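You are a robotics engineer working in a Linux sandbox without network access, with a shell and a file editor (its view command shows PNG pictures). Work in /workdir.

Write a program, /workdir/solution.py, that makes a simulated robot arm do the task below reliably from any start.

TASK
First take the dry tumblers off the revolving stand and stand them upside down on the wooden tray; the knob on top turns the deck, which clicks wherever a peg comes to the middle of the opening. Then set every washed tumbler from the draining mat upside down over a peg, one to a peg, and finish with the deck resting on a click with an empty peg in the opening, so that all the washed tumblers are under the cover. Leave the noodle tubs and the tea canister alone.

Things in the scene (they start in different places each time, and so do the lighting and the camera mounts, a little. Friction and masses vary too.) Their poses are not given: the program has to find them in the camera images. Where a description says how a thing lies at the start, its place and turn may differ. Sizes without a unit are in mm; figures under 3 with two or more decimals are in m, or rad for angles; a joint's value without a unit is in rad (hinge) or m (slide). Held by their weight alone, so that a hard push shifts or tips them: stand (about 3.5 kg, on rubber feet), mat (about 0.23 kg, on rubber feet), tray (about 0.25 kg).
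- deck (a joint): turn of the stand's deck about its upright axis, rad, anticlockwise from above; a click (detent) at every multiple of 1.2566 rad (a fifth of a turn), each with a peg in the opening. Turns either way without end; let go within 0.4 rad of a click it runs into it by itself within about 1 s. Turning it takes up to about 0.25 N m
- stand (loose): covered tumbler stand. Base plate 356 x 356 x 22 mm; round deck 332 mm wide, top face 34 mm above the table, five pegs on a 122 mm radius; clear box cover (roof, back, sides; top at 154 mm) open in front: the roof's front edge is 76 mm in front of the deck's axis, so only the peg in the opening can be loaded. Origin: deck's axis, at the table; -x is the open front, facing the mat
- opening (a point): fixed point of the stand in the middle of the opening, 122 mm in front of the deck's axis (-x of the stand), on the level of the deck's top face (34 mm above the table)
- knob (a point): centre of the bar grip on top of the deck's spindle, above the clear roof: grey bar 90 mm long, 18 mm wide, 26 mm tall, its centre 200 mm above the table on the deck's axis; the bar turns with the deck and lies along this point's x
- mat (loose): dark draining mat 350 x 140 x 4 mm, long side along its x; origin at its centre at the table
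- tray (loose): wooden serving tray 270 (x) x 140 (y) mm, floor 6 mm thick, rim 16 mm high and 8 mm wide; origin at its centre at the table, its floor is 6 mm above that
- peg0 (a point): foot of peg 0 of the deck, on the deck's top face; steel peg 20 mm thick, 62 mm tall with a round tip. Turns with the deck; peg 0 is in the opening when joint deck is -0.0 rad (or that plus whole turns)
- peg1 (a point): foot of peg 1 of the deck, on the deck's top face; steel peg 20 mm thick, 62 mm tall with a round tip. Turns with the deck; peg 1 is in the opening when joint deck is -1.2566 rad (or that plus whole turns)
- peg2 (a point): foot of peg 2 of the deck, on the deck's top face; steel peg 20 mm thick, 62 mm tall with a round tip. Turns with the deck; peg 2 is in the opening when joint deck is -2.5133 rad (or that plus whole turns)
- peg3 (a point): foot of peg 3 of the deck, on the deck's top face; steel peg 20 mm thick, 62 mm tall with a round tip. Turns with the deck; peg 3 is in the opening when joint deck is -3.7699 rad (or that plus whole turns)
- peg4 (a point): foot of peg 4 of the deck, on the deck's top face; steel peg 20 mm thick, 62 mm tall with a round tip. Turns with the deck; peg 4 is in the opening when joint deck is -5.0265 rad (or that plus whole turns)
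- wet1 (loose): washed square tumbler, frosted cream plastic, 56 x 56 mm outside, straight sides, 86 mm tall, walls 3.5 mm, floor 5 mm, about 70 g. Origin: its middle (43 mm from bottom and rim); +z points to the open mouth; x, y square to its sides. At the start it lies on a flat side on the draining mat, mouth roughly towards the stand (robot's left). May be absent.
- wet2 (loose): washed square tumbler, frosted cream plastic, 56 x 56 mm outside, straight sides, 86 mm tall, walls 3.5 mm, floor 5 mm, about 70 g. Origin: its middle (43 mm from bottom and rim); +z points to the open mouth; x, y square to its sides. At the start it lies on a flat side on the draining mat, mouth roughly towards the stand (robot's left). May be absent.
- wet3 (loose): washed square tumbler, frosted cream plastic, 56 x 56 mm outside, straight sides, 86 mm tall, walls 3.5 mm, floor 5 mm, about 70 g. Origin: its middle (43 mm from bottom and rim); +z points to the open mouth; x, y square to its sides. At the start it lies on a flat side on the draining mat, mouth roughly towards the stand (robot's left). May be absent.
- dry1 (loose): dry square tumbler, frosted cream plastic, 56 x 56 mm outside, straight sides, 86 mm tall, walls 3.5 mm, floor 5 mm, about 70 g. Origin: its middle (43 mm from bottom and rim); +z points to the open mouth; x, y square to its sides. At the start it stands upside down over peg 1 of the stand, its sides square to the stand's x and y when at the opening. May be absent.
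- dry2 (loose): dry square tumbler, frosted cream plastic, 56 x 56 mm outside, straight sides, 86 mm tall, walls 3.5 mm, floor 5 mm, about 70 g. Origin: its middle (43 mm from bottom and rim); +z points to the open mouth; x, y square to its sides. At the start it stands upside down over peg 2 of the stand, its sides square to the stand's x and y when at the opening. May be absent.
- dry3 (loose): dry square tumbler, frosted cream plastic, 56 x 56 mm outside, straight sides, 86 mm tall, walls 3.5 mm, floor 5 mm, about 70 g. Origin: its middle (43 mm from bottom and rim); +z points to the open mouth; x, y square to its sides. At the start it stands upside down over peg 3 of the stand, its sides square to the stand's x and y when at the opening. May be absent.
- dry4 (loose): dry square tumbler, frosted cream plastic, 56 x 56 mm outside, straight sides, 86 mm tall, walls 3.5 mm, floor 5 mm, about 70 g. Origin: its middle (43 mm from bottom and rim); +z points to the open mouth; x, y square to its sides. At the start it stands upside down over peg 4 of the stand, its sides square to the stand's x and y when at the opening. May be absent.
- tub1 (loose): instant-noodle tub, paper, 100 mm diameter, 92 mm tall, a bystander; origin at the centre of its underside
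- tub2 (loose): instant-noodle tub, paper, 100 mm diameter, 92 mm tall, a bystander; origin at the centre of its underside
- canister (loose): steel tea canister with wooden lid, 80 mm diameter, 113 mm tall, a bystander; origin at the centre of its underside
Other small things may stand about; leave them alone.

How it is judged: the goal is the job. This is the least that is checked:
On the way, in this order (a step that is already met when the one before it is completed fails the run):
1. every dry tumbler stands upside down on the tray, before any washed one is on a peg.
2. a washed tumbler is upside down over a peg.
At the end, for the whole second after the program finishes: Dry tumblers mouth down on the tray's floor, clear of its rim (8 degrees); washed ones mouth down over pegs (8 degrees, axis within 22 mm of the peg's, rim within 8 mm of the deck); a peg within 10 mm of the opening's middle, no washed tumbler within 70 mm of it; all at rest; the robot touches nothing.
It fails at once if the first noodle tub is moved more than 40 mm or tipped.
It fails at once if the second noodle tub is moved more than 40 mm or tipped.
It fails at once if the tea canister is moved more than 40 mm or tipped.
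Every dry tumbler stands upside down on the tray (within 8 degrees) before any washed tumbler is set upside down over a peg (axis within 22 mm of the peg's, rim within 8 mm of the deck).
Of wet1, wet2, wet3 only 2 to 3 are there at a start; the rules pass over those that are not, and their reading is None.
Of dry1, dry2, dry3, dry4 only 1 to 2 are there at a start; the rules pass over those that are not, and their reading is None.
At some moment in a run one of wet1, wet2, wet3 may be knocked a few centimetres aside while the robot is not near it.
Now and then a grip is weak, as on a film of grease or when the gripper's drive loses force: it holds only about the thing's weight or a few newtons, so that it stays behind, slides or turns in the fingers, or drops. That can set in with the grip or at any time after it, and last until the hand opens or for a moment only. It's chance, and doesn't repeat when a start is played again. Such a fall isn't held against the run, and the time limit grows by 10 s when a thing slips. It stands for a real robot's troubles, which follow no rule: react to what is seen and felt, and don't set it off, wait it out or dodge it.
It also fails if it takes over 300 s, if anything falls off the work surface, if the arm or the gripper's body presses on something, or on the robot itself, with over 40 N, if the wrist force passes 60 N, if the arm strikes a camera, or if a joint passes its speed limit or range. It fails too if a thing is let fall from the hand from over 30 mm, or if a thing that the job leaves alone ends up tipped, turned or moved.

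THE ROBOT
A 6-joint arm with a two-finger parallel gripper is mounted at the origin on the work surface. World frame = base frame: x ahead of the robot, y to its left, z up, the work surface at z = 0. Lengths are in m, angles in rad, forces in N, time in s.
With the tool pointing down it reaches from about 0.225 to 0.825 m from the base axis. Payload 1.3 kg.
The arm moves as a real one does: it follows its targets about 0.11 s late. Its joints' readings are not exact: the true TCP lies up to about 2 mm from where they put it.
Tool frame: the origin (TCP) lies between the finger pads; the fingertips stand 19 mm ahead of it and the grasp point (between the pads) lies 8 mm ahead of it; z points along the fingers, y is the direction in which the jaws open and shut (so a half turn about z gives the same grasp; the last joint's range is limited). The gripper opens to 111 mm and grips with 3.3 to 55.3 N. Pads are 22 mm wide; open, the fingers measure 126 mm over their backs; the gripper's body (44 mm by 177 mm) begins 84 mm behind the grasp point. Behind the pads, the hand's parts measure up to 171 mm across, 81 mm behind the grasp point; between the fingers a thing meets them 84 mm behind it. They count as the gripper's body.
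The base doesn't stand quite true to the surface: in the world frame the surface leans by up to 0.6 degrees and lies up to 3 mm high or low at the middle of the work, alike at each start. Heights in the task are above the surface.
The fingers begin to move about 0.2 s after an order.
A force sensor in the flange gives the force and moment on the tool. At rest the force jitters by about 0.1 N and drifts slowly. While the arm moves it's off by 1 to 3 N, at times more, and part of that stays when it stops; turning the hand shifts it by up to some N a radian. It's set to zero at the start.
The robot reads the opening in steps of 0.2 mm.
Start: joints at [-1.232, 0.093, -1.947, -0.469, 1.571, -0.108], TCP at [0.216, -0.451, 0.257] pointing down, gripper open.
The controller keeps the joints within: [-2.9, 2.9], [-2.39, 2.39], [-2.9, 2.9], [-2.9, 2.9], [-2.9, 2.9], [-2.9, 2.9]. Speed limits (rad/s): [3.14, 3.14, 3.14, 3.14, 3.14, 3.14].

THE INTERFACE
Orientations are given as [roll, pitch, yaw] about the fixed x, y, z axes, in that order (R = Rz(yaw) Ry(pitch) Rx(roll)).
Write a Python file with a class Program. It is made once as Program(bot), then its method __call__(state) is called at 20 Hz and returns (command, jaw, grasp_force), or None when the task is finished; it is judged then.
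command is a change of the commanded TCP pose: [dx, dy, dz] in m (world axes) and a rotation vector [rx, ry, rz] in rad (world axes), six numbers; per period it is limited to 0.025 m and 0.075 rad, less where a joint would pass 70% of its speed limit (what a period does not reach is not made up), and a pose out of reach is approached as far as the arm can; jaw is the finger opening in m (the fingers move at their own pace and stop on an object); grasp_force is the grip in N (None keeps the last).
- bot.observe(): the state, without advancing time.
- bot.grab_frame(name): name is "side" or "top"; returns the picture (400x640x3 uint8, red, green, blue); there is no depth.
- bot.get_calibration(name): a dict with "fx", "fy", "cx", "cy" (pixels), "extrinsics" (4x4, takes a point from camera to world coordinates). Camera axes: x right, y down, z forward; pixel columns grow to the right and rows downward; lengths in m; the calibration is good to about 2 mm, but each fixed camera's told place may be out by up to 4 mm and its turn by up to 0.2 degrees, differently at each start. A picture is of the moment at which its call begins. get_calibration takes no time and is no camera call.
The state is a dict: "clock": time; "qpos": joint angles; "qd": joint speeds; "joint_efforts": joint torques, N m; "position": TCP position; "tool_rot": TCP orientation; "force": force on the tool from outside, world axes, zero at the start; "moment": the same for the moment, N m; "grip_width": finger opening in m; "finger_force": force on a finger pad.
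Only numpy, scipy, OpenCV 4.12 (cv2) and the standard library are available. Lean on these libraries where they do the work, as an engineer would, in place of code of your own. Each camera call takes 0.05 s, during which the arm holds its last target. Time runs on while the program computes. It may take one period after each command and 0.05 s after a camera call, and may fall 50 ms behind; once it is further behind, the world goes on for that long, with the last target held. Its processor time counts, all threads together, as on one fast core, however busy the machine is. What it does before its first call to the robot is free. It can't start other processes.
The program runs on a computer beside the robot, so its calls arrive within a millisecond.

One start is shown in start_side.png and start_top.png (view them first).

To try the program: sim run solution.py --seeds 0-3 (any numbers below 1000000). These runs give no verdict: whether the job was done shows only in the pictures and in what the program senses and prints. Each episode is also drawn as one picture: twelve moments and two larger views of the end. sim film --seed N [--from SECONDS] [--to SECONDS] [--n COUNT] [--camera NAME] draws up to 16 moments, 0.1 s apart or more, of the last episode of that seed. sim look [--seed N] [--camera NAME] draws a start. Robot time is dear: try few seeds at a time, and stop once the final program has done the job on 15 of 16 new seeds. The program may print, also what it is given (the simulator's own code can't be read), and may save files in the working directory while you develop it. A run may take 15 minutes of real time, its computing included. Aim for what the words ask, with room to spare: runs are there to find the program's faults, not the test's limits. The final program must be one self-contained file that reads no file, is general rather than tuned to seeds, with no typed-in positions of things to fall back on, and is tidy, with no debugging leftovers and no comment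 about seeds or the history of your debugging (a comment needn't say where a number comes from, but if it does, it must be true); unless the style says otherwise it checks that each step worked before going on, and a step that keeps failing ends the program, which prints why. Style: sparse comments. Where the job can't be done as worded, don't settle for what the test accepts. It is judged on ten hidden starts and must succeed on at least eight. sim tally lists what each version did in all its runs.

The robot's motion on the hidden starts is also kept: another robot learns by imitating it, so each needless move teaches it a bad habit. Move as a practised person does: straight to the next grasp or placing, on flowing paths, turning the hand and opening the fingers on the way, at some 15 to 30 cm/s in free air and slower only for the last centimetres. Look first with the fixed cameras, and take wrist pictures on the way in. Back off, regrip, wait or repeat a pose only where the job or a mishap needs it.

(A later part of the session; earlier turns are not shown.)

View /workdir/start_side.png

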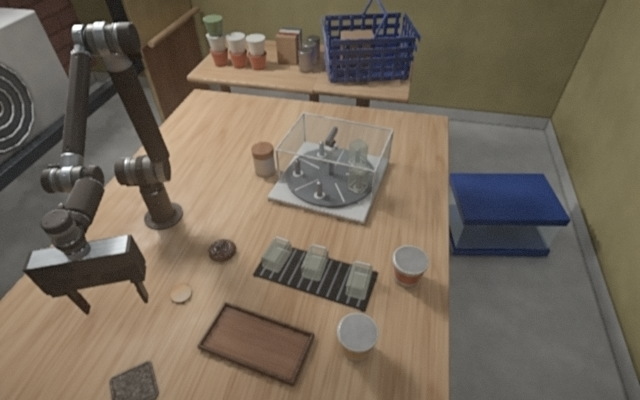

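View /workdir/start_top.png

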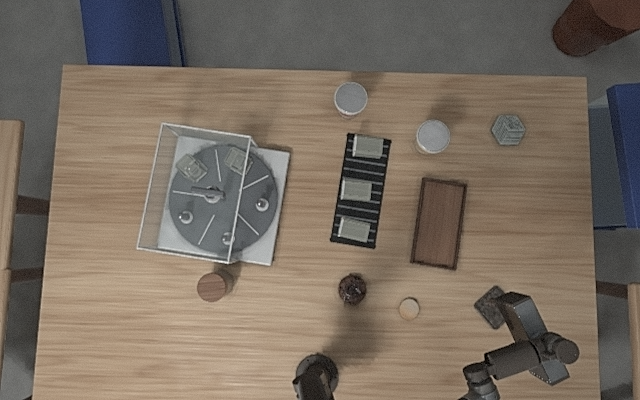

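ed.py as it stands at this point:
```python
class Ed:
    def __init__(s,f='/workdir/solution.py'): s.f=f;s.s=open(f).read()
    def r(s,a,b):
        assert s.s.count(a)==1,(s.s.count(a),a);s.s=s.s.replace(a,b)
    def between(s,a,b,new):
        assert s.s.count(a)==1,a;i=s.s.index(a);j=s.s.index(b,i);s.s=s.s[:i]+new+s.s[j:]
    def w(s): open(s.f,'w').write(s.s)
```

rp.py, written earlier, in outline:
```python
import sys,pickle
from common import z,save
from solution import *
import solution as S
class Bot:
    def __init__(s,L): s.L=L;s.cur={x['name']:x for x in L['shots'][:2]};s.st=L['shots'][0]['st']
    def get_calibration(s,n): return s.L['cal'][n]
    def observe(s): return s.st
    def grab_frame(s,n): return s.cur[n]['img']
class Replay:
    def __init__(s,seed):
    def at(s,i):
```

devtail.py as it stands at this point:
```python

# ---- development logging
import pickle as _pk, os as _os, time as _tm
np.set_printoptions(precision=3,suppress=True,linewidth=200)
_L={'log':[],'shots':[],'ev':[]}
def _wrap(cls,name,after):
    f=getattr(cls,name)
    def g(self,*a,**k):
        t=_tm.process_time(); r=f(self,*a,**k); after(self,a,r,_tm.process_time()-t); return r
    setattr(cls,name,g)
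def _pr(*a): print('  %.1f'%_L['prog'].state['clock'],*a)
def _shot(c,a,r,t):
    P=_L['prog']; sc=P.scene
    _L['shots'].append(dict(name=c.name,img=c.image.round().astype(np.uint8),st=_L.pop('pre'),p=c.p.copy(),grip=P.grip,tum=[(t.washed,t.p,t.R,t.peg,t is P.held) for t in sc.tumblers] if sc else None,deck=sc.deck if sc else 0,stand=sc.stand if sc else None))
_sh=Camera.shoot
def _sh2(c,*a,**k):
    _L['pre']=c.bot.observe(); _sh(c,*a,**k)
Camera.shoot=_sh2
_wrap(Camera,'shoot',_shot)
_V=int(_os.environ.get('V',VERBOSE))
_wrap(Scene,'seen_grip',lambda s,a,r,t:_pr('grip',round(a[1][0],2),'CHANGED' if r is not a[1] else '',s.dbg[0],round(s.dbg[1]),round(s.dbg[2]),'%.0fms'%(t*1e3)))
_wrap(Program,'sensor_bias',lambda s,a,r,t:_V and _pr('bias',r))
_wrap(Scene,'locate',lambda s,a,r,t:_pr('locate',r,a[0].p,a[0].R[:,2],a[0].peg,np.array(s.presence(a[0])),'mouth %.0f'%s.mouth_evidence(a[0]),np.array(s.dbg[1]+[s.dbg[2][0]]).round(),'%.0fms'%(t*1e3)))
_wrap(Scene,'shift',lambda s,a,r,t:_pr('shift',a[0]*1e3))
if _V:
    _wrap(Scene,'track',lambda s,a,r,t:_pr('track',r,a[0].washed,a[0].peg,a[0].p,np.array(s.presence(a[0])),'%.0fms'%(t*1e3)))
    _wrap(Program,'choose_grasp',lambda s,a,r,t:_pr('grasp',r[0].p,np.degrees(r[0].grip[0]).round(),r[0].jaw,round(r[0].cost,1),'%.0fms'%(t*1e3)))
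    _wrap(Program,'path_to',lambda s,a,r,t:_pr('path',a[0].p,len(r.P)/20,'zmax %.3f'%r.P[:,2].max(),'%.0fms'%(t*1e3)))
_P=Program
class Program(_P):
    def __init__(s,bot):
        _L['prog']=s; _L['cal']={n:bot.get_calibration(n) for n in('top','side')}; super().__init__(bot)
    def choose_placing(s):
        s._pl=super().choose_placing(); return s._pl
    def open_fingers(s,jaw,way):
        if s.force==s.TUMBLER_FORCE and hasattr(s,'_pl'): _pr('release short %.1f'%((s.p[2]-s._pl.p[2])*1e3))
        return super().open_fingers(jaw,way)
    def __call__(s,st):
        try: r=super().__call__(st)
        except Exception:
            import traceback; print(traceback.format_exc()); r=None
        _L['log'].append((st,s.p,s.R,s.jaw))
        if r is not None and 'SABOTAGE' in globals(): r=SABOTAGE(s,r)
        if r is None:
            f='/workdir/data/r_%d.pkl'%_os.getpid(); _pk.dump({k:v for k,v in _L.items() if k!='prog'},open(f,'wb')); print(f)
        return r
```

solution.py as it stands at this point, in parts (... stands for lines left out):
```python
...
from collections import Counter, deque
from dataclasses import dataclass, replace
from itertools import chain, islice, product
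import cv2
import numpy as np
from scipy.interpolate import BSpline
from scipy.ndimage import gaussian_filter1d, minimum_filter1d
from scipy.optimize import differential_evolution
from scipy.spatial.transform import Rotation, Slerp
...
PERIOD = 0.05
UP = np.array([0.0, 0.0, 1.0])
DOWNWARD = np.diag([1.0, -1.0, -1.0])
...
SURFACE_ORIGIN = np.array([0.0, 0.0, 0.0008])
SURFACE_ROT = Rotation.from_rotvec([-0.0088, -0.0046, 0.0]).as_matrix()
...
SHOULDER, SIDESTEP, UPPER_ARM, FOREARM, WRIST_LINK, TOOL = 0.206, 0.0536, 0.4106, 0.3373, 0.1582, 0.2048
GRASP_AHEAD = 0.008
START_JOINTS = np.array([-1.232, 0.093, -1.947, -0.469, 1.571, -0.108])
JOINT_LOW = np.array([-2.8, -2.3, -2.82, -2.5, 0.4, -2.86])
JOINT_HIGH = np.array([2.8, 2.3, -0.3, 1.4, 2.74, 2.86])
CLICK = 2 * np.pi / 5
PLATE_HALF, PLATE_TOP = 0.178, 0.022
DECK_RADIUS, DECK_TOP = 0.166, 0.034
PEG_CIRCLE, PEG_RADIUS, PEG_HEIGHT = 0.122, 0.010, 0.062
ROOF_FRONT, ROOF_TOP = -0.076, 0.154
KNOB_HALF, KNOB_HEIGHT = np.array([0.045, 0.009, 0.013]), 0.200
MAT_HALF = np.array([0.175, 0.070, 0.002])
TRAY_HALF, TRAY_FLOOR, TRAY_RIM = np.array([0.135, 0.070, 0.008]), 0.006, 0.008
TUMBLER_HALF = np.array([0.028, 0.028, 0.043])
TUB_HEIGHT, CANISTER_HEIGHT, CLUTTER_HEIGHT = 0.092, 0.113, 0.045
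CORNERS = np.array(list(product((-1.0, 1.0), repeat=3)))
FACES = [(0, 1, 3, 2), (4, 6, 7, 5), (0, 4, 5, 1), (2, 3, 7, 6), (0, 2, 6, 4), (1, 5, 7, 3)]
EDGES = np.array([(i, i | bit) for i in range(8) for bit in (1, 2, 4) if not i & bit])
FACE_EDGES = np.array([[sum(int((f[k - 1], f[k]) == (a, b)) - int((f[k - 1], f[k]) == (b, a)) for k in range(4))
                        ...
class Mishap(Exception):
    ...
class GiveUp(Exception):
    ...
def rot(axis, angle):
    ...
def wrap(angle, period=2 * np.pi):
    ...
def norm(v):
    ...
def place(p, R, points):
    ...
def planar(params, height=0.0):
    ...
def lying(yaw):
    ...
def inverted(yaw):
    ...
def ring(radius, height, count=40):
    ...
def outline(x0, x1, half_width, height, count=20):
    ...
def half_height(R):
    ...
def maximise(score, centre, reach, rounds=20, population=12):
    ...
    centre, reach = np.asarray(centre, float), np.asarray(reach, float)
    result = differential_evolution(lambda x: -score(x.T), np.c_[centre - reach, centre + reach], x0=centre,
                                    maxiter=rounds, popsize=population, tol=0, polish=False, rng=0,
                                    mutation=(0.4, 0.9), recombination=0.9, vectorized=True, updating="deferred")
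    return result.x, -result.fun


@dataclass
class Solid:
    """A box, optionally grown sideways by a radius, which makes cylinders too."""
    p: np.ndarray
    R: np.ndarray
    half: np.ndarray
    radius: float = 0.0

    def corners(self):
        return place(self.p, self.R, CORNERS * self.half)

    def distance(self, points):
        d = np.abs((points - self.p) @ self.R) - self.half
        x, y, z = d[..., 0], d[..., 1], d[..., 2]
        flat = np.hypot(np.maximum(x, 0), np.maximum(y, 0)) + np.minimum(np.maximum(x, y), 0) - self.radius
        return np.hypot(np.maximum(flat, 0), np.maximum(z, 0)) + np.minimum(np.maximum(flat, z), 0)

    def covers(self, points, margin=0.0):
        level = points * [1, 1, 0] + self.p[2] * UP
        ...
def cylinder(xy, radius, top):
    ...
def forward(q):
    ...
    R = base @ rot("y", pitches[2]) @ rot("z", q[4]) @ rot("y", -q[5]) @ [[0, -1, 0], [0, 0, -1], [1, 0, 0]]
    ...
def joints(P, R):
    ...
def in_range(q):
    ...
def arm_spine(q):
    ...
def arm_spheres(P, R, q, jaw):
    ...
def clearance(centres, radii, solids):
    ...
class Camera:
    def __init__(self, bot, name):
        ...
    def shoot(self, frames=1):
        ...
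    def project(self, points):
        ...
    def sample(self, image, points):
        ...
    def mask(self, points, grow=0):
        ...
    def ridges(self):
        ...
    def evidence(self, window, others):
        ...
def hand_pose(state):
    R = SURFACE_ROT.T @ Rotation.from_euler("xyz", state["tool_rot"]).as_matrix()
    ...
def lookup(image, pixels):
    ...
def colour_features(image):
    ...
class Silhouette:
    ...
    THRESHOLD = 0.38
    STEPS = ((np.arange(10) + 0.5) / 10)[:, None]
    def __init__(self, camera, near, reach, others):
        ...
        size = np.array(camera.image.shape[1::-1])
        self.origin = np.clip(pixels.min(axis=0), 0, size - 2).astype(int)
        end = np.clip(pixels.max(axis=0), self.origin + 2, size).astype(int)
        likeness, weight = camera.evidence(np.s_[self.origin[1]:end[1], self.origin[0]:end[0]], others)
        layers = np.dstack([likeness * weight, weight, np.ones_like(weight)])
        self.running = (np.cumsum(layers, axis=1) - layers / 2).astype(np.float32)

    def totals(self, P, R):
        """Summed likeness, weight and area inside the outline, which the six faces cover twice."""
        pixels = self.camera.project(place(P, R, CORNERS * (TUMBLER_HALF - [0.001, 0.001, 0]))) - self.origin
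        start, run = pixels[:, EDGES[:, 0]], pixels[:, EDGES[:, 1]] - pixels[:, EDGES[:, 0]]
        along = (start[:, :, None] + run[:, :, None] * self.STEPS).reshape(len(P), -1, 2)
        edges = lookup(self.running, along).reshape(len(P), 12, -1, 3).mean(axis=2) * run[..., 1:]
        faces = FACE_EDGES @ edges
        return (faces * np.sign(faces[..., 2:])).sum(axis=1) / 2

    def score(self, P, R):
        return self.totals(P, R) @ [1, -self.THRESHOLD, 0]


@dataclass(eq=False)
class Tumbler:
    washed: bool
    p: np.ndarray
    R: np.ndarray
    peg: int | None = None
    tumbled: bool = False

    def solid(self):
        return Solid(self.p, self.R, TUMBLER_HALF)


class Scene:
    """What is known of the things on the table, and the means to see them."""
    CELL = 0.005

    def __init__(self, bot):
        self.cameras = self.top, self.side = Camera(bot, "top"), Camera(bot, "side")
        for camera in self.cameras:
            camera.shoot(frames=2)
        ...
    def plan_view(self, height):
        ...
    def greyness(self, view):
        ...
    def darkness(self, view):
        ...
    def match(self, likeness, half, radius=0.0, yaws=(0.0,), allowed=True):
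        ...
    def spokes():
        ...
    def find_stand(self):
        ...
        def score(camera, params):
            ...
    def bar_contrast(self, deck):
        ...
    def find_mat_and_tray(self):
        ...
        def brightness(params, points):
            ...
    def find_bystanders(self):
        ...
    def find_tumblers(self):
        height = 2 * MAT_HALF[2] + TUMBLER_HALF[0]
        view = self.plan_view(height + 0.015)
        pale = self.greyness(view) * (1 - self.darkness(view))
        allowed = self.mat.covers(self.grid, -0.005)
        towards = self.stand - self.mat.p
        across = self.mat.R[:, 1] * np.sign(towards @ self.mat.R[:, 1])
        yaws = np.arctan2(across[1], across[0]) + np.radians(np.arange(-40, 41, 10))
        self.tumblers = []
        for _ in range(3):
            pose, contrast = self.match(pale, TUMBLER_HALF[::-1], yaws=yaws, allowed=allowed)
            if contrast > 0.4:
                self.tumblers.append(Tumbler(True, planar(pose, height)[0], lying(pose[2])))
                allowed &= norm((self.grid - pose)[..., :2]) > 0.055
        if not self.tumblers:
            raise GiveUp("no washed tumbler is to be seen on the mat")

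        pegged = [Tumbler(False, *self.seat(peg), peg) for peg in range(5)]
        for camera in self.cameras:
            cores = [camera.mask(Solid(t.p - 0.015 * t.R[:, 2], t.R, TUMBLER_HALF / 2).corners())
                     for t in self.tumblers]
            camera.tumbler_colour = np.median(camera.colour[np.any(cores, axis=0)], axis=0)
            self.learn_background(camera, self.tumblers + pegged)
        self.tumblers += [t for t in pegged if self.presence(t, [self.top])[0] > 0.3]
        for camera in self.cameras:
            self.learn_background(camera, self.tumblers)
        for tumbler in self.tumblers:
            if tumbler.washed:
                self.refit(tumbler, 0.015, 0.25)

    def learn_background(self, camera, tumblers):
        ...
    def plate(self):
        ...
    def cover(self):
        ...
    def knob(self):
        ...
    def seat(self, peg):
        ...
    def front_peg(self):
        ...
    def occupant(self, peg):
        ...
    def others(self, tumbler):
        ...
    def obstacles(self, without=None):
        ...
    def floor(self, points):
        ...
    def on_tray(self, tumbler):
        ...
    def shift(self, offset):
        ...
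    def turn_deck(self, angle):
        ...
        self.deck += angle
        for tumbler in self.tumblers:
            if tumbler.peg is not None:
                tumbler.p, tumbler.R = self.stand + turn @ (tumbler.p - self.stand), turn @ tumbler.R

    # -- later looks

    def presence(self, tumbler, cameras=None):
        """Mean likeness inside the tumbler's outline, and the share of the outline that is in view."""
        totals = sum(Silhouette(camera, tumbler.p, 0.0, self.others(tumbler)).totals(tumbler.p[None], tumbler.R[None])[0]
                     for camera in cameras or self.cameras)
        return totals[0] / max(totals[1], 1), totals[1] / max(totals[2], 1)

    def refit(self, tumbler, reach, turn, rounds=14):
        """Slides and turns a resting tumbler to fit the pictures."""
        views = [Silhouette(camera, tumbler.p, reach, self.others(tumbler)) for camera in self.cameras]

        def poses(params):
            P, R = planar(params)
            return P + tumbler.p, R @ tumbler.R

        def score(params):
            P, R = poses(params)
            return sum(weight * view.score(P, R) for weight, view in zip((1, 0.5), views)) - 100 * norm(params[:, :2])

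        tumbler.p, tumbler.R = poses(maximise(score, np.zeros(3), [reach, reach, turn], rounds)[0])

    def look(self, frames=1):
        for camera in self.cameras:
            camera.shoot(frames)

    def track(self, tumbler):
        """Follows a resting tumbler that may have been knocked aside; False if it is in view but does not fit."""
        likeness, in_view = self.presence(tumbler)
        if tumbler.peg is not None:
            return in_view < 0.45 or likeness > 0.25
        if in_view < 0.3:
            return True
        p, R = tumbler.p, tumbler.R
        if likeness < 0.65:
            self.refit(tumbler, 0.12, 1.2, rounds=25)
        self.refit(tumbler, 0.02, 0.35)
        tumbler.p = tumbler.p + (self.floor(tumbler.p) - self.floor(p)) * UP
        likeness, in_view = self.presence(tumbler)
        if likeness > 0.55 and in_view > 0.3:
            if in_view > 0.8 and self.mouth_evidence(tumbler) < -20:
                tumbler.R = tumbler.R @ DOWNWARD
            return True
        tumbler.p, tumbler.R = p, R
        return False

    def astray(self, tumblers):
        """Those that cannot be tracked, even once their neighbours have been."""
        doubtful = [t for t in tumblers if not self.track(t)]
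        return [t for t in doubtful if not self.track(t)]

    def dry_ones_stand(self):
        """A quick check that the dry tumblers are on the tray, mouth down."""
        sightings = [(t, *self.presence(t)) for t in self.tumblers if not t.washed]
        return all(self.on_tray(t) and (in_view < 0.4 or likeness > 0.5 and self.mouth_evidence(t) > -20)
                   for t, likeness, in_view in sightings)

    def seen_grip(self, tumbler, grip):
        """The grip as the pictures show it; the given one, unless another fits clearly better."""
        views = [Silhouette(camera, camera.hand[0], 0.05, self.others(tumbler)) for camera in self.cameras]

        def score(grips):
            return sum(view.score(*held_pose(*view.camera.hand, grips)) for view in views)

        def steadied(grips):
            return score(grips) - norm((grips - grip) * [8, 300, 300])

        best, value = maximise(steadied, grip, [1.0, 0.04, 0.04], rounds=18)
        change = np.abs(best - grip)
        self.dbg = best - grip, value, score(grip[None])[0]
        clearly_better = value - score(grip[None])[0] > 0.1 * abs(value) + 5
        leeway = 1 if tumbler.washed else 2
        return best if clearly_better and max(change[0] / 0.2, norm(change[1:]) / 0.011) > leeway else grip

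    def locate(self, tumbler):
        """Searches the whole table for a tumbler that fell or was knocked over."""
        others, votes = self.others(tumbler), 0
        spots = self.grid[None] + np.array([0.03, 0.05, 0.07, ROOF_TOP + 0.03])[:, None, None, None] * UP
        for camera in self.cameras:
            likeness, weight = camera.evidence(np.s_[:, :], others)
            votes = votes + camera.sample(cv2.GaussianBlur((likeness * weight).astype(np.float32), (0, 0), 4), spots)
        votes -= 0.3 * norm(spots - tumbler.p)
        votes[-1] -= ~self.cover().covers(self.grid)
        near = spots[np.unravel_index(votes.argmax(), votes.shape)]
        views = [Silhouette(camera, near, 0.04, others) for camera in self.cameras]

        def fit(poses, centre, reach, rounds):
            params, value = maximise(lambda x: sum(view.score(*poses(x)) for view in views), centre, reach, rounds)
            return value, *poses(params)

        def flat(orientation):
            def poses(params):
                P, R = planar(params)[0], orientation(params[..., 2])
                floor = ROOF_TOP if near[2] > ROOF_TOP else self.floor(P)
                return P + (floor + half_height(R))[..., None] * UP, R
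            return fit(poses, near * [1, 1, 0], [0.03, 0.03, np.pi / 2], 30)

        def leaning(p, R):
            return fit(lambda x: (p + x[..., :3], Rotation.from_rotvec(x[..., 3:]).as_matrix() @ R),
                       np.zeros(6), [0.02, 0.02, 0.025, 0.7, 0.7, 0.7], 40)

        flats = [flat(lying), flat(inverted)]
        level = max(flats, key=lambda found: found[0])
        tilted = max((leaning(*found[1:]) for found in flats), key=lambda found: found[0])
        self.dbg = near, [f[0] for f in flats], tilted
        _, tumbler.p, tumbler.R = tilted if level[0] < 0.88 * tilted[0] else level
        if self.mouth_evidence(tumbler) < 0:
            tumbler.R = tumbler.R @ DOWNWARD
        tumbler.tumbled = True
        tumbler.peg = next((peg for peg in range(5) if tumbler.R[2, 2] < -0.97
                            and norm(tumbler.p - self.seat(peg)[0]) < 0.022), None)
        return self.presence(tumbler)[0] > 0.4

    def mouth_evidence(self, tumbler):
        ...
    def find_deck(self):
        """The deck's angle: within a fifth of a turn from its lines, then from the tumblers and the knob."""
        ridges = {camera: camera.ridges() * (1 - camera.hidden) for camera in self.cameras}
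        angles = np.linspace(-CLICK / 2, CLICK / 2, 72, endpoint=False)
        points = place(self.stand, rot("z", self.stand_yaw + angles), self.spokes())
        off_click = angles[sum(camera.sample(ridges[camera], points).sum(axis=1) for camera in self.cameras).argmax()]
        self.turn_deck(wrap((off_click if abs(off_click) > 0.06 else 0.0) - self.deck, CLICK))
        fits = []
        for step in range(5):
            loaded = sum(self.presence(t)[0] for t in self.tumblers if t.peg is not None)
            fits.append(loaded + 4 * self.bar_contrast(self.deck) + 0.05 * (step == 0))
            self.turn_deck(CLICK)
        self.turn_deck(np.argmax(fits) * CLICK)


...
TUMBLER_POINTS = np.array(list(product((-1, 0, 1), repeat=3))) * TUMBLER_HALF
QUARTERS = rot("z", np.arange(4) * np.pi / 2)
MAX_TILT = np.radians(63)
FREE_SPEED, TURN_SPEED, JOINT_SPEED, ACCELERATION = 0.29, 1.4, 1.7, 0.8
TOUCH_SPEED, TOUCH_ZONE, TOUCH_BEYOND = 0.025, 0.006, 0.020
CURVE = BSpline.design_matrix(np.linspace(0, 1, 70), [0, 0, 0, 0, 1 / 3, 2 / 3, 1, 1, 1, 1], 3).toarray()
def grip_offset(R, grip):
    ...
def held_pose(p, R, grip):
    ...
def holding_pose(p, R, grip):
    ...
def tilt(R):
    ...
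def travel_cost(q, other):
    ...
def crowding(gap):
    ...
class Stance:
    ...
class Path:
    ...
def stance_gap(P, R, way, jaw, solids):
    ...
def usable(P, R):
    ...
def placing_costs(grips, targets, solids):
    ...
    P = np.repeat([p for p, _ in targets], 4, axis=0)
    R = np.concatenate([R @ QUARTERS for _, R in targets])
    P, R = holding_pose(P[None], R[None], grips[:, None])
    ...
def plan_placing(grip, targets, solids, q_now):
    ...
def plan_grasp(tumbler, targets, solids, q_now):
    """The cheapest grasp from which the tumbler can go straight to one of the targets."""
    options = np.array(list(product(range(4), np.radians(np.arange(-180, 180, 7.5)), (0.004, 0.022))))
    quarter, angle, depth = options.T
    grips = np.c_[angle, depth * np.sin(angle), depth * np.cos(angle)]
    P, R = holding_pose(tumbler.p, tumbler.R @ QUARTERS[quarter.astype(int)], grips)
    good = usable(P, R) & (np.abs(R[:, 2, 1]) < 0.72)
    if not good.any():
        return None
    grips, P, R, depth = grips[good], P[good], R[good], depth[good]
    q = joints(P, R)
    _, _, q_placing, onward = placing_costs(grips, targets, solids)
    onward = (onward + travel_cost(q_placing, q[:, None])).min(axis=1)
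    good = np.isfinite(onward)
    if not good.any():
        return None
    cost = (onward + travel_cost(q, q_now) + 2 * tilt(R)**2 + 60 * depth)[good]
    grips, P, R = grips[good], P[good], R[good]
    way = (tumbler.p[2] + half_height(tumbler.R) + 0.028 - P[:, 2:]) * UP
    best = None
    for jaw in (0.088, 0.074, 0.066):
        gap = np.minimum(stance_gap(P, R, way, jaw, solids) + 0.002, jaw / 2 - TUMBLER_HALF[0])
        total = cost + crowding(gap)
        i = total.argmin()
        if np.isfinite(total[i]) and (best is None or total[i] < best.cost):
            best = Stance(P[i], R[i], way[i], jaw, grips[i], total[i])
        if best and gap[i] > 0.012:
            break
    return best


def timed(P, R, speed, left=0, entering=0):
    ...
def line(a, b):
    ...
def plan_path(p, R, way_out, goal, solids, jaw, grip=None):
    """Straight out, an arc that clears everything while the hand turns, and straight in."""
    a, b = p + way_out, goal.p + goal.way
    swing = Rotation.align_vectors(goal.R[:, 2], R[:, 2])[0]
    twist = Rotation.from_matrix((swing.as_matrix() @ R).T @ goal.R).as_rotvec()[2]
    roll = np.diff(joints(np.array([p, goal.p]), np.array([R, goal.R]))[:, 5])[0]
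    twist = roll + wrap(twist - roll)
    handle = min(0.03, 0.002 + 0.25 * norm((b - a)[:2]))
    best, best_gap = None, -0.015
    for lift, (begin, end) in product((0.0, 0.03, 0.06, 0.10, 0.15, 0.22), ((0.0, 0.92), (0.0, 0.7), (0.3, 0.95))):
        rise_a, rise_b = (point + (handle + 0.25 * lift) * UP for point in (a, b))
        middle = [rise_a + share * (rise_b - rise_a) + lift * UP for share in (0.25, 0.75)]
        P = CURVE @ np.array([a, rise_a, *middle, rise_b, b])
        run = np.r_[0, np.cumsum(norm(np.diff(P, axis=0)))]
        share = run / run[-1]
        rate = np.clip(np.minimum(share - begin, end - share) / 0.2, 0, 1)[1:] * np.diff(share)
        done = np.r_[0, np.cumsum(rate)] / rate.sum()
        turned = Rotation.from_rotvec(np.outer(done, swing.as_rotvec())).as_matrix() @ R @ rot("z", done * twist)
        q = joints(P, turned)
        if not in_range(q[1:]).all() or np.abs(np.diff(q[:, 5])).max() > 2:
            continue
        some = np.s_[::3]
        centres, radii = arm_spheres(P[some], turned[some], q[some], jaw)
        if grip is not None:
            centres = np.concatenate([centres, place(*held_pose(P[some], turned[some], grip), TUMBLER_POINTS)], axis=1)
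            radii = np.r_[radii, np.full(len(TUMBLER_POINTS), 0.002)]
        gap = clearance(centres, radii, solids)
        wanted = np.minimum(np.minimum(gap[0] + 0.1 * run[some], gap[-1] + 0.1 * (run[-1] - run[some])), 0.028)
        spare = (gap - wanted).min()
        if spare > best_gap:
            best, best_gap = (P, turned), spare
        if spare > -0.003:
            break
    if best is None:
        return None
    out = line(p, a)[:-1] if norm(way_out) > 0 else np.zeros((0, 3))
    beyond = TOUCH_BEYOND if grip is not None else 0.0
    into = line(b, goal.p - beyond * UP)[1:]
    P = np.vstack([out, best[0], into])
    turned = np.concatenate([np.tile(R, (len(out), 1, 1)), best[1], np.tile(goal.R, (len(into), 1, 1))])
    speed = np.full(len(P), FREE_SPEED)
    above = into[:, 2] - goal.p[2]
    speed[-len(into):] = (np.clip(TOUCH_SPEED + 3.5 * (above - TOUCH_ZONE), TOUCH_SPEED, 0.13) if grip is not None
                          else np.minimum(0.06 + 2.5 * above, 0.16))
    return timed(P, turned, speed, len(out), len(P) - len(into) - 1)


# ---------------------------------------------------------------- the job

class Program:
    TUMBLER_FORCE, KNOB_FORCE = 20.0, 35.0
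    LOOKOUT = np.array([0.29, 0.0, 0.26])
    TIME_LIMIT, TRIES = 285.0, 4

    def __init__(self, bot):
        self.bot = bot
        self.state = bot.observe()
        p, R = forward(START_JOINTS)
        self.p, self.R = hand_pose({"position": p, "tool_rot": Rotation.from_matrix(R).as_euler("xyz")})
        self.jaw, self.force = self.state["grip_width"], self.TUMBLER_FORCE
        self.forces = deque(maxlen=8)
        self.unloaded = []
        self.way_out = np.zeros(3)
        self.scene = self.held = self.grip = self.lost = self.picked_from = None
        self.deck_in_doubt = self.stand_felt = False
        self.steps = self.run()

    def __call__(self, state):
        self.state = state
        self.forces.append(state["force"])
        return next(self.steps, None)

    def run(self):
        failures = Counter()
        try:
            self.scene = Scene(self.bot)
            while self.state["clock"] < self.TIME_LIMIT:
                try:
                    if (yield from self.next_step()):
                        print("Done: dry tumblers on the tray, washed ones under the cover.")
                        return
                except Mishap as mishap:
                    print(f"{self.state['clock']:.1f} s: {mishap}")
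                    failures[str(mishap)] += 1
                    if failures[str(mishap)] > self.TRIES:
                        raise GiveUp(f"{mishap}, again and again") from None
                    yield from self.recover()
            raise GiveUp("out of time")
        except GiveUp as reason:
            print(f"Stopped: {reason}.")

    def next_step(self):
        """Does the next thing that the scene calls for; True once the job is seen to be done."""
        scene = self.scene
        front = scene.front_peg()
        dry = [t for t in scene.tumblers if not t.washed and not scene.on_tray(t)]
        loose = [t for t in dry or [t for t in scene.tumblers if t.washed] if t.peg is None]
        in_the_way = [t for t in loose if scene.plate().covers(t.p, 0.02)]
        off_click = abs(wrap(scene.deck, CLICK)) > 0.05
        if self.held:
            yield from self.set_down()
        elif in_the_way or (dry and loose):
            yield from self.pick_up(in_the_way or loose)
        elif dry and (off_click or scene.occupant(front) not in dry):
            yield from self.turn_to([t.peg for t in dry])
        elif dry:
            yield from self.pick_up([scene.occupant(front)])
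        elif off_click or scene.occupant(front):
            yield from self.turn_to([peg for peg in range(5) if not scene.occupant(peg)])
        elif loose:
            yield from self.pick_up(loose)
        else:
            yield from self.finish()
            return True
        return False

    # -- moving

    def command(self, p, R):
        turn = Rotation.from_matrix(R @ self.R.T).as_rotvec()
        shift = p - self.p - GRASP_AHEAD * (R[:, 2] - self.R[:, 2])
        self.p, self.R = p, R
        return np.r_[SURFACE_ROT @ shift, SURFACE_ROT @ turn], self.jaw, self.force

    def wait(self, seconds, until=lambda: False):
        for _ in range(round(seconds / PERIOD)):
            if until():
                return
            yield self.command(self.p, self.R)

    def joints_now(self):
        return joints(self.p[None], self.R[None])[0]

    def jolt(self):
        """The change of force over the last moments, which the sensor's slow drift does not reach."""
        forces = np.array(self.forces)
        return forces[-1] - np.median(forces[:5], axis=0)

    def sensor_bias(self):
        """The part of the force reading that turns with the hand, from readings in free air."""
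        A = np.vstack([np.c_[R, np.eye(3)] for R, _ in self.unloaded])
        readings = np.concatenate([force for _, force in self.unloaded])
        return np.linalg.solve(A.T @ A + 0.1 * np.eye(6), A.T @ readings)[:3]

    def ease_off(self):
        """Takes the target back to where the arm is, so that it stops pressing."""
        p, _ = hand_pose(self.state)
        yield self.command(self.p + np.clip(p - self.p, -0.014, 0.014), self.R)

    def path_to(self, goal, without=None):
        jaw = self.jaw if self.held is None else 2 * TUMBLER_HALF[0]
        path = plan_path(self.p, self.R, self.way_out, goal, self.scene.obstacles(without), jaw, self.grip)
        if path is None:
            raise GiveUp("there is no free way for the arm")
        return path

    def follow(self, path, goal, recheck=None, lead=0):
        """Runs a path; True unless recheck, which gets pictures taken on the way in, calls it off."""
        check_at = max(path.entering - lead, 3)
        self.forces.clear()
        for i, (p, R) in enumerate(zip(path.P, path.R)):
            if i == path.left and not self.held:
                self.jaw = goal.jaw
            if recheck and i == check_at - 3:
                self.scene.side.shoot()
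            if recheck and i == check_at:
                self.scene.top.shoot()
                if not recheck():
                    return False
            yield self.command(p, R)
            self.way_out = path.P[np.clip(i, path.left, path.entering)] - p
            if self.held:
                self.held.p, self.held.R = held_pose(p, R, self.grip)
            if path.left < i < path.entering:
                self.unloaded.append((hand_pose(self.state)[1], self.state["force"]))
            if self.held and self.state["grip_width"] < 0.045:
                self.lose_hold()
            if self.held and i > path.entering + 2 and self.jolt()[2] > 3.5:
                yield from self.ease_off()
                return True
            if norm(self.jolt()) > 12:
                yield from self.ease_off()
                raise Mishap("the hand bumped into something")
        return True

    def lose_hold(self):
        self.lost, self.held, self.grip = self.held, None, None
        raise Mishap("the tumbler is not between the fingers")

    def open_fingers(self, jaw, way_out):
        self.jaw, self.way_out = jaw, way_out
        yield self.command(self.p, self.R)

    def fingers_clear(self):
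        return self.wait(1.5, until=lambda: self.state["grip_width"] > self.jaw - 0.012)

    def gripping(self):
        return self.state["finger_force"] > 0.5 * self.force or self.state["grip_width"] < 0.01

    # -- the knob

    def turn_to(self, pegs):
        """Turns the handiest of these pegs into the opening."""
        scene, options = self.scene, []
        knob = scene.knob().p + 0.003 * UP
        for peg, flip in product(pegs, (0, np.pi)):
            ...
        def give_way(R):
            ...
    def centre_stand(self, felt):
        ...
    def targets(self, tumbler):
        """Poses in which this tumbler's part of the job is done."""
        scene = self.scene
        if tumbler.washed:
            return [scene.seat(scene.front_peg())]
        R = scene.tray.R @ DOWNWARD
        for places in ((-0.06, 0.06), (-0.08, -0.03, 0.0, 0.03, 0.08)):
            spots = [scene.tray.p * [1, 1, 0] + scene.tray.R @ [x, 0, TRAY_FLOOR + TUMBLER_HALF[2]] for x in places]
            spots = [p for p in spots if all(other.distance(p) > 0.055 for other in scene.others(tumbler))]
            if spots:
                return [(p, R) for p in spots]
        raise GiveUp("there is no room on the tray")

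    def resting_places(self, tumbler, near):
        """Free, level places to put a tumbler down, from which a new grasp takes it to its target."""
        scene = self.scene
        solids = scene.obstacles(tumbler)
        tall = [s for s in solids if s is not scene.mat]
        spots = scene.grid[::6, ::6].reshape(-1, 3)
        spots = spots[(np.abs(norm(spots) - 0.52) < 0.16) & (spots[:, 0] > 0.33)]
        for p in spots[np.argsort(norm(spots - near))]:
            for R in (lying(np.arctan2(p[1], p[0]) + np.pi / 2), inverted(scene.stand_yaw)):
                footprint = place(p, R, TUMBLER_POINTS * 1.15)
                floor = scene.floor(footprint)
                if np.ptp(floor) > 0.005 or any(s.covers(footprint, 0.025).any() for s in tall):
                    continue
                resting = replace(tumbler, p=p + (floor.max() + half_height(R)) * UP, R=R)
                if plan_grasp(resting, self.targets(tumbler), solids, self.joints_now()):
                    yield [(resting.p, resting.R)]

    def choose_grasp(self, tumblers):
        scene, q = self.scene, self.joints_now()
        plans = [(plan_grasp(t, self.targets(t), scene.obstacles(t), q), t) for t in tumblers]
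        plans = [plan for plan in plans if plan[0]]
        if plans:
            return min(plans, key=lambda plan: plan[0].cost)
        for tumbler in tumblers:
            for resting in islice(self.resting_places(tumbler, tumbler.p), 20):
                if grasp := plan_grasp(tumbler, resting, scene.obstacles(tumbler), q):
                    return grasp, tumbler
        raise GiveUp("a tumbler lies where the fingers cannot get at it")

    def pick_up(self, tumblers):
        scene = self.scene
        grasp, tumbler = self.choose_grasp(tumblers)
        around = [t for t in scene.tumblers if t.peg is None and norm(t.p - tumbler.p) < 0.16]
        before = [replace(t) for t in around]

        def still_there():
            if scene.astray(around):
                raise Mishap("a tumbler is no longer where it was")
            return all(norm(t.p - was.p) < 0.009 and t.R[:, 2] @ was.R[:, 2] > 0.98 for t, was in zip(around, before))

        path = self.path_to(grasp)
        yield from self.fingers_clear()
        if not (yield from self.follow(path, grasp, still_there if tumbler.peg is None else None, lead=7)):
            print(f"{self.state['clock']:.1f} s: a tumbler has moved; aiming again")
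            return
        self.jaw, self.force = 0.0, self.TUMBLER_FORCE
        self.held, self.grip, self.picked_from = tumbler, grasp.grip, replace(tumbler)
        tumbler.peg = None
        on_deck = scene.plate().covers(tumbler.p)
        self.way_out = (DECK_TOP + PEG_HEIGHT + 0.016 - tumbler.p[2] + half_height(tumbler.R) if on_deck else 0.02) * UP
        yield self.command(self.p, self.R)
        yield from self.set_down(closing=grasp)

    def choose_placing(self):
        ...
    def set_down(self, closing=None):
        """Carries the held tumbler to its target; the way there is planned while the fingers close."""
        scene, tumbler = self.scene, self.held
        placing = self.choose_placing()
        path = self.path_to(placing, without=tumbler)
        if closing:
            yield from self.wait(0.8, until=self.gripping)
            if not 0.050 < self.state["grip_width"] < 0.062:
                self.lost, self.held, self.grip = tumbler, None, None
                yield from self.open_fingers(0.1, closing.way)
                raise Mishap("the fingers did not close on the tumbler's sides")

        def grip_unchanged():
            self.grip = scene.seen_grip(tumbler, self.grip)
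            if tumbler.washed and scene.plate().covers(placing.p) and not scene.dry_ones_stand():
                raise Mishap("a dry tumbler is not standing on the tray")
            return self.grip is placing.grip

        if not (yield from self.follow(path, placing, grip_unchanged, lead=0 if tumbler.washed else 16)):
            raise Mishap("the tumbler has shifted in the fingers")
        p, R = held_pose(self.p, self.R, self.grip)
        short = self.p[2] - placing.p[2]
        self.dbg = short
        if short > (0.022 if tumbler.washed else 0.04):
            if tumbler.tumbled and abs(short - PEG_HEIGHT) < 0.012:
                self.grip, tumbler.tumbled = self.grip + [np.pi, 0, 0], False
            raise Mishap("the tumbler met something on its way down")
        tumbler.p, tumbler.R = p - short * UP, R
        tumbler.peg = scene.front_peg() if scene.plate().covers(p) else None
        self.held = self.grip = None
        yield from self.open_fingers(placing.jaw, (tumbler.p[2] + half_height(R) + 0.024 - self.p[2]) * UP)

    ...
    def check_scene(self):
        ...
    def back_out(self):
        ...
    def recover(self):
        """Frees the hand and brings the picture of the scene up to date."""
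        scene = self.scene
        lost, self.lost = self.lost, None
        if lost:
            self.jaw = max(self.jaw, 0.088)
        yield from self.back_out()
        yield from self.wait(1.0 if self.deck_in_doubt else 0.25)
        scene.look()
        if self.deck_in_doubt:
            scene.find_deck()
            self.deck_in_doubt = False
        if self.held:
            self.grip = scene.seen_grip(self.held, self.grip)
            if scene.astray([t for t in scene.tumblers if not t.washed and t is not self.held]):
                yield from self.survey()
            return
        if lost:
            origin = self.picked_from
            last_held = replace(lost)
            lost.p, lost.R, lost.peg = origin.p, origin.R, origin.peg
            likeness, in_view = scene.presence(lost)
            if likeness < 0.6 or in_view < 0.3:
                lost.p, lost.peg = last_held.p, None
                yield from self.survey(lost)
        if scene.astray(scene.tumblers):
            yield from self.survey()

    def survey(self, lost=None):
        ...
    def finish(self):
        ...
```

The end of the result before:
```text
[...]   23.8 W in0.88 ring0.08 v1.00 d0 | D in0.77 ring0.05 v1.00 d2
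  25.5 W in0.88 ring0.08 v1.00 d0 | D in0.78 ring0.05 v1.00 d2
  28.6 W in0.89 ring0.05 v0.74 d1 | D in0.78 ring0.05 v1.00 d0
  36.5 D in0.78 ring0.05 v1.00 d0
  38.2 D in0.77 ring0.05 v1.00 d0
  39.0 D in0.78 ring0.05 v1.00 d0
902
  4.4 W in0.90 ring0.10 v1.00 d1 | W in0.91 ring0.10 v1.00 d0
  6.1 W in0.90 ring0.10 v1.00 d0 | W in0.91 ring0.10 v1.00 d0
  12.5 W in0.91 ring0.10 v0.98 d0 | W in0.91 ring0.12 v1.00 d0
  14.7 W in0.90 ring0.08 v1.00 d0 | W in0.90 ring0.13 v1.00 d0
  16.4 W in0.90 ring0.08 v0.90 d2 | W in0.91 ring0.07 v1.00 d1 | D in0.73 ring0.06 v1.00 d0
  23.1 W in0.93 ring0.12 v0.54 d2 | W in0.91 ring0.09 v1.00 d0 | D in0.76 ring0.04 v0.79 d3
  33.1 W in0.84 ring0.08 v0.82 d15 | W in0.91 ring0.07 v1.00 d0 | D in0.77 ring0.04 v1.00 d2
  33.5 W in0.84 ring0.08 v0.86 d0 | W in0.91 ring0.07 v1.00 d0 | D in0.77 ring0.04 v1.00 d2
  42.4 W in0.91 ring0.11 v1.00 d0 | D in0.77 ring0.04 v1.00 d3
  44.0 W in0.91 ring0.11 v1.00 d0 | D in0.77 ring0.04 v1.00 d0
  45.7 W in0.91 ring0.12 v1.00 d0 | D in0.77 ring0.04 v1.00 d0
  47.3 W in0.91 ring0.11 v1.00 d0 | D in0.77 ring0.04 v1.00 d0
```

```bash
cd /workdir; python3 - <<'E'
from ed import Ed
e=Ed()
e.r("    def totals(self, P, R):","    def totals(self, P, R, grow=0.0):")
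e.r("CORNERS * (TUMBLER_HALF - [0.001, 0.001, 0])","CORNERS * (TUMBLER_HALF - [0.001, 0.001, 0] + grow)")
e.r('''        pixels = self.camera.project(place(P, R, CORNERS * (TUMBLER_HALF - [0.001, 0.001, 0] + grow))) - self.origin
''','''        corners = CORNERS * (TUMBLER_HALF - [0.001, 0.001, 0] + grow)
        pixels = self.camera.project(place(P, R, corners)) - self.origin
''')
e.between("    def presence(self","    def refit",'''    def sighting(self, tumbler, cameras=None):
        views = [Silhouette(camera, tumbler.p, 0.015, self.others(tumbler)) for camera in cameras or self.cameras]
        inside, snug, wide = (sum(view.totals(tumbler.p[None], tumbler.R[None], grow)[0] for view in views)
                              for grow in (0.0, 0.004, 0.014))
        around = wide - snug
        return Sighting(inside[0] / max(inside[1], 1), around[0] / max(around[1], 1), inside[1] / max(inside[2], 1))

''')
e.r('''class Scene:
''','''@dataclass
class Sighting:
    """Mean likeness inside a tumbler's outline and just around it, and the share of it that is in view."""
    inside: float
    around: float
    in_view: float

    def fits(self):
        return self.inside > 0.5 and self.around < 0.2 * self.inside


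class Scene:
''')
e.r("self.presence(t, [self.top])[0] > 0.3","self.sighting(t, [self.top]).inside > 0.3")
e.r("sum(self.presence(t)[0] for","sum(self.sighting(t).inside for")
e.r("    def refit(self, tumbler, reach, turn, rounds=14):","    def refit(self, tumbler):")
e.r("Silhouette(camera, tumbler.p, reach, self.others","Silhouette(camera, tumbler.p, 0.02, self.others")
e.r("[reach, reach, turn], rounds)","[0.018, 0.018, 0.35], 12)")
e.r("self.refit(tumbler, 0.015, 0.25)","self.refit(tumbler)")
e.between("    def track(self","    def astray",'''    def track(self, tumbler):
        """Follows a resting tumbler that may have been knocked aside; False if it is in view but does not fit."""
        seen = self.sighting(tumbler)
        if tumbler.peg is not None:
            return seen.in_view < 0.45 or seen.inside > 0.25
        if seen.in_view < 0.3:
            return True
        was = replace(tumbler)
        self.refit(tumbler)
        seen = self.sighting(tumbler)
        if seen.fits() and norm(tumbler.p - was.p) < 0.01:
            if seen.in_view > 0.8 and self.mouth_evidence(tumbler) < -20:
                tumbler.R = tumbler.R @ DOWNWARD
            return True
        if self.locate(tumbler):
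            in_view, toppled = self.sighting(tumbler).in_view, abs(tumbler.R[2, 2] - was.R[2, 2]) > 0.1
            if in_view > (0.8 if toppled else 0.4) and norm(tumbler.p - was.p) < 0.15:
                return True
        tumbler.p, tumbler.R, tumbler.peg = was.p, was.R, was.peg
        return False

''')
e.between("    def dry_ones_stand","    def seen_grip",'''    def dry_ones_stand(self):
        dry = [t for t in self.tumblers if not t.washed]
        return not self.astray(dry) and all(self.on_tray(t) for t in dry)

''')
e.r('''        _, tumbler.p, tumbler.R = tilted if level[0] < 0.88 * tilted[0] else level
        if self.mouth_evidence(tumbler) < 0:
            tumbler.R = tumbler.R @ DOWNWARD
        tumbler.tumbled = True
''','''        former_axis = tumbler.R[:, 2]
        _, tumbler.p, tumbler.R = tilted if level[0] < 0.88 * tilted[0] else level
        if self.mouth_evidence(tumbler) + 6 * former_axis @ tumbler.R[:, 2] < 0:
            tumbler.R = tumbler.R @ DOWNWARD
        tumbler.tumbled = True
''')
e.r("return self.presence(tumbler)[0] > 0.4","return self.sighting(tumbler).inside > 0.4")
e.r('''            likeness, in_view = scene.presence(lost)
            if likeness < 0.6 or in_view < 0.3:
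                lost.p, lost.peg = last_held.p, None''','''            seen = scene.sighting(lost)
            if not seen.fits() or seen.in_view < 0.3:
                lost.p, lost.R, lost.peg = last_held.p, last_held.R, None''')
e.r('''        scene = self.scene
        lost, self.lost = self.lost, None
        if lost:
            self.jaw = max(self.jaw, 0.088)
        yield from self.back_out()
        yield from self.wait(1.0 if self.deck_in_doubt else 0.25)
        scene.look()
''','''        scene = self.scene
        yield from self.back_out()
        yield from self.wait(1.0 if self.deck_in_doubt else 0.3)
        if self.hand_is_empty():
            self.lose_hold()
        lost, self.lost = self.lost, None
        scene.look()
''')
e.between("    def lose_hold(self):","    def open_fingers",'''    def hand_is_empty(self):
        return self.held and self.state["grip_width"] < 0.045

    def lose_hold(self):
        self.lost, self.held, self.grip, self.jaw = self.held, None, None, 0.088

''')
e.r('''            if self.held and self.state["grip_width"] < 0.045:
                self.lose_hold()
''','''            if self.hand_is_empty():
                self.lose_hold()
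                raise Mishap("the tumbler has left the fingers")
''')
e.r('''                floor = scene.floor(footprint)
                if np.ptp(floor) > 0.005 or any(s.covers(footprint, 0.025).any() for s in tall):
''','''                floor = scene.floor(footprint)
                if np.ptp(floor) > 0.005 or min(s.distance(footprint + half_height(R) * UP).min() for s in tall) < 0.025:
''')
e.r('''            yield from self.wait(0.8, until=self.gripping)
            if not 0.050 < self.state["grip_width"] < 0.062:
                self.lost, self.held, self.grip = tumbler, None, None
                yield from self.open_fingers(0.1, closing.way)
''','''            yield from self.firm_grip()
            if not 0.050 < self.state["grip_width"] < 0.062:
                self.lose_hold()
                yield from self.open_fingers(max(closing.jaw, self.state["grip_width"] + 0.014), closing.way)
''')
e.r('''    # -- the knob
''','''    def firm_grip(self):
        """Waits for the closing fingers, and takes hold again if they feel weak."""
        yield from self.wait(0.7, until=self.gripping)
        if not self.gripping():
            print(f"{self.state['clock']:.1f} s: the grip feels weak; taking hold again")
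            self.jaw = self.state["grip_width"] + 0.02
            yield from self.fingers_clear()
            self.jaw = 0.0
            yield from self.wait(0.9, until=self.gripping)

    # -- the knob
''')
e.r('''        raise GiveUp("a tumbler lies where the fingers cannot get at it")

    def pick_up(self, tumblers):
        scene = self.scene
        grasp, tumbler = self.choose_grasp(tumblers)
''','''        return None, None

    def pull_clear(self, tumblers):
        """Takes a lying tumbler by its ends and draws it away from whatever leaves no room for the fingers."""
        scene, q = self.scene, self.joints_now()
        for distance, tumbler, sign in product((0.035, 0.06, 0.09), tumblers, (-1, 1)):
            solids, axis = scene.obstacles(tumbler), tumbler.R[:, 2]
            if abs(axis[2]) > 0.3:
                continue
            hands = inverted(np.arctan2(axis[1], axis[0]) + np.array([0.5, -0.5]) * np.pi)
            pull = sign * distance * hands[0, :, 0]
            moved = replace(tumbler, p=tumbler.p + pull)
            pinch = np.tile(tumbler.p + 0.022 * UP, (2, 1))
            cost = (travel_cost(joints(pinch, hands), q) + crowding(stance_gap(pinch, hands, 0.04 * UP, 0.108, solids))
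                    + crowding(stance_gap(pinch + pull, hands, 0.04 * UP, 0.108, solids)))
            cost[~usable(pinch, hands)] = np.inf
            body = place(moved.p + 0.01 * UP, moved.R, TUMBLER_POINTS)[None]
            if np.isfinite(cost.min()) and clearance(body, 0.0, solids)[0] > 0.004 and self.choose_grasp([moved], tumbler)[0]:
                break
        else:
            raise GiveUp("a tumbler lies where the fingers cannot get at it")
        goal = Stance(pinch[0], hands[cost.argmin()], 0.035 * UP, 0.108)
        path = self.path_to(goal)
        yield from self.fingers_clear()
        yield from self.follow(path, goal)
        self.jaw, self.force = 0.0, self.TUMBLER_FORCE
        yield from self.firm_grip()
        if self.state["grip_width"] > 0.078:
            share = np.linspace(0, 1, 30)[:, None]
            P = goal.p + share * pull + 0.008 * np.sin(np.pi * share) * UP
            for p in timed(P, np.tile(self.R, (len(P), 1, 1)), 0.1).P:
                yield self.command(p, self.R)
            tumbler.p = moved.p
        yield from self.open_fingers(goal.jaw, goal.way)
        raise Mishap("a tumbler was too close to something for the fingers")

    def pick_up(self, tumblers):
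        scene = self.scene
        grasp, tumbler = self.choose_grasp(tumblers)
        if not grasp:
            yield from self.pull_clear(tumblers)
''')
e.between("    def choose_grasp(self","        return None, None",'''    def choose_grasp(self, tumblers):
        """A grasp that leads straight to a target or, failing that, to a place for a second grasp."""
        scene, q = self.scene, self.joints_now()
        plans = [(plan_grasp(t, self.targets(t), scene.obstacles(t), q), t) for t in tumblers]
        plans = [plan for plan in plans if plan[0]]
        if plans:
            return min(plans, key=lambda plan: plan[0].cost)
        for tumbler in tumblers:
            for resting in islice(self.resting_places(tumbler, tumbler.p), 16):
                if grasp := plan_grasp(tumbler, resting, scene.obstacles(tumbler), q):
                    return grasp, tumbler
''')
e.r('''            if np.isfinite(cost.min()) and clearance(body, 0.0, solids)[0] > 0.004 and self.choose_grasp([moved], tumbler)[0]:
''','''            if (np.isfinite(cost.min()) and clearance(body, 0.0, solids)[0] > 0.004
                    and plan_grasp(moved, [(moved.p, moved.R)], solids, q)):
''')
e.r("        total = cost + crowding(gap)\n","        total = np.where(gap > 0.004, cost + crowding(gap), np.inf)\n")
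e.r('''            if scene.astray(around):
                raise Mishap("a tumbler is no longer where it was")
''','''            if scene.astray(around) or tumbler.washed and not scene.dry_ones_stand():
                raise Mishap("a tumbler is no longer where it was")
''')
e.r("        around = [t for t in scene.tumblers if t.peg is None and norm(t.p - tumbler.p) < 0.16]","        around = [t for t in scene.tumblers if t.peg is None and norm(t.p - tumbler.p) < 0.16]")
e.w()
for f in ('devtail.py',):
    e=Ed('/workdir/'+f);e.s=e.s.replace("np.array(s.presence(a[0]))","np.array(list(vars(s.sighting(a[0])).values()))").replace("_pr('grasp',r[0].p","r[0] and _pr('grasp',r[0].p");e.w()
E
python3 - <<'E'
from rp import *
import time
for seed in (7,8,6):
  r=Replay(seed);print(seed)
  for i in range(2,len(r.shots)-1,2):
    r.at(i)
    if r.held: continue
    for t in r.sc.tumblers:
        was=replace(t);t0=time.process_time();ok=r.sc.track(t);dt=time.process_time()-t0
        if dt>.1 or not ok: print(round(r.t,1),t.washed,ok,was.p,t.p,t.R[:,2],r.sc.sighting(t),round(r.sc.mouth_evidence(t)),np.array(r.sc.dbg[1]),round(r.sc.dbg[2][0]))
E
```

```text
7
16.6 False True [ 0.5   -0.366  0.049] [ 0.476 -0.387  0.034] [0.068 0.998 0.   ] Sighting(inside=np.float64(0.8061455012327682), around=np.float64(0.055772321663947924), in_view=np.float64(1.0)) 39 [756.742 636.017] 759
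18.3 False True [ 0.5   -0.366  0.049] [ 0.477 -0.387  0.034] [0.067 0.998 0.   ] Sighting(inside=np.float64(0.8075606271992432), around=np.float64(0.05857209761460236), in_view=np.float64(1.0)) 40 [758.655 638.198] 759
30.3 True True [ 0.656 -0.085  0.09 ] [ 0.668 -0.097  0.032] [-0.331  0.944 -0.   ] Sighting(inside=np.float64(0.9064929635911699), around=np.float64(0.060683417102120905), in_view=np.float64(0.6695455740830032)) 17 [474.874 383.948] 488
31.8 False False [ 0.477 -0.392  0.049] [ 0.477 -0.392  0.049] [ 0.  0. -1.] Sighting(inside=np.float64(0.7805365903052096), around=np.float64(0.15641209366141395), in_view=np.float64(0.6464910974203871)) 12 [490.156 405.006] 499
8
14.5 False False [ 0.377 -0.387  0.049] [ 0.377 -0.387  0.049] [ 0.  0. -1.] Sighting(inside=np.float64(0.6313948172553305), around=np.float64(0.22488694541954232), in_view=np.float64(0.6767832597028348)) 5 [513.525 399.931] 517
22.9 True True [ 0.678 -0.052  0.032] [0.685 0.03  0.032] [0.065 0.998 0.   ] Sighting(inside=np.float64(0.8444924454441485), around=np.float64(0.06250094596550951), in_view=np.float64(0.9571264150567779)) 26 [525.153 420.548] 528
22.9 False True [ 0.377 -0.387  0.049] [ 0.392 -0.394  0.034] [0.827 0.562 0.   ] Sighting(inside=np.float64(0.8488265997138746), around=np.float64(0.04127939259066933), in_view=np.float64(1.0)) 40 [841.07  602.286] 845
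24.6 True True [ 0.678 -0.052  0.032] [0.685 0.029 0.032] [0.067 0.998 0.   ] Sighting(inside=np.float64(0.8455786672790165), around=np.float64(0.062140464944685656), in_view=np.float64(0.9572022033017126)) 28 [526.521 420.67 ] 529
24.6 False True [ 0.377 -0.387  0.049] [ 0.392 -0.394  0.034] [0.824 0.566 0.   ] Sighting(inside=np.float64(0.8497510960130558), around=np.float64(0.04101970443244512), in_view=np.float64(1.0)) 42 [842.165 603.329] 846
26.5 False True [ 0.393 -0.394  0.049] [ 0.392 -0.394  0.034] [0.833 0.553 0.   ] Sighting(inside=np.float64(0.8520929574354933), around=np.float64(0.04507279121415598), in_view=np.float64(1.0)) 38 [847.77  608.627] 851
34.7 False True [ 0.393 -0.394  0.049] [ 0.392 -0.394  0.034] [0.835 0.551 0.   ] Sighting(inside=np.float64(0.8478044616247217), around=np.float64(0.040832459482399), in_view=np.float64(1.0)) 42 [840.293 603.537] 844
36.4 False True [ 0.393 -0.394  0.049] [ 0.392 -0.394  0.034] [0.834 0.551 0.   ] Sighting(inside=np.float64(0.8478947371780876), around=np.float64(0.04175896720330125), in_view=np.float64(1.0)) 43 [840.383 603.882] 845
37.2 False True [ 0.393 -0.394  0.049] [ 0.392 -0.394  0.034] [0.827 0.562 0.   ] Sighting(inside=np.float64(0.8493237758098091), around=np.float64(0.04155934478841066), in_view=np.float64(1.0)) 41 [841.88 603.17] 846
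6
24.6 True True [ 0.427 -0.029  0.032] [0.448 0.061 0.028] [-0.038  0.999 -0.   ] Sighting(inside=np.float64(0.7262584849961977), around=np.float64(0.09149227514859726), in_view=np.float64(0.907115736079655)) 30 [346.164 258.979] 356
24.6 False False [ 0.548 -0.054  0.155] [ 0.548 -0.054  0.155] [ 0.  0. -1.] Sighting(inside=np.float64(0.040901992207120354), around=np.float64(0.05522457431977171), in_view=np.float64(0.31249884039299913)) 16 [ 76.749 101.951] 104
27.4 True True [ 0.427 -0.029  0.032] [0.448 0.059 0.028] [0.001 1.    0.   ] Sighting(inside=np.float64(0.7142083558707744), around=np.float64(0.10715518508084226), in_view=np.float64(0.9966689737448108)) 26 [370.304 278.96 ] 384
41.9 True False [0.509 0.16  0.183] [0.509 0.16  0.183] [-0.016  0.004 -1.   ] Sighting(inside=np.float64(0.008790013188456118), around=np.float64(0.04944669753772513), in_view=np.float64(0.5971581552455827)) 13 [175.595 100.963] 184
```

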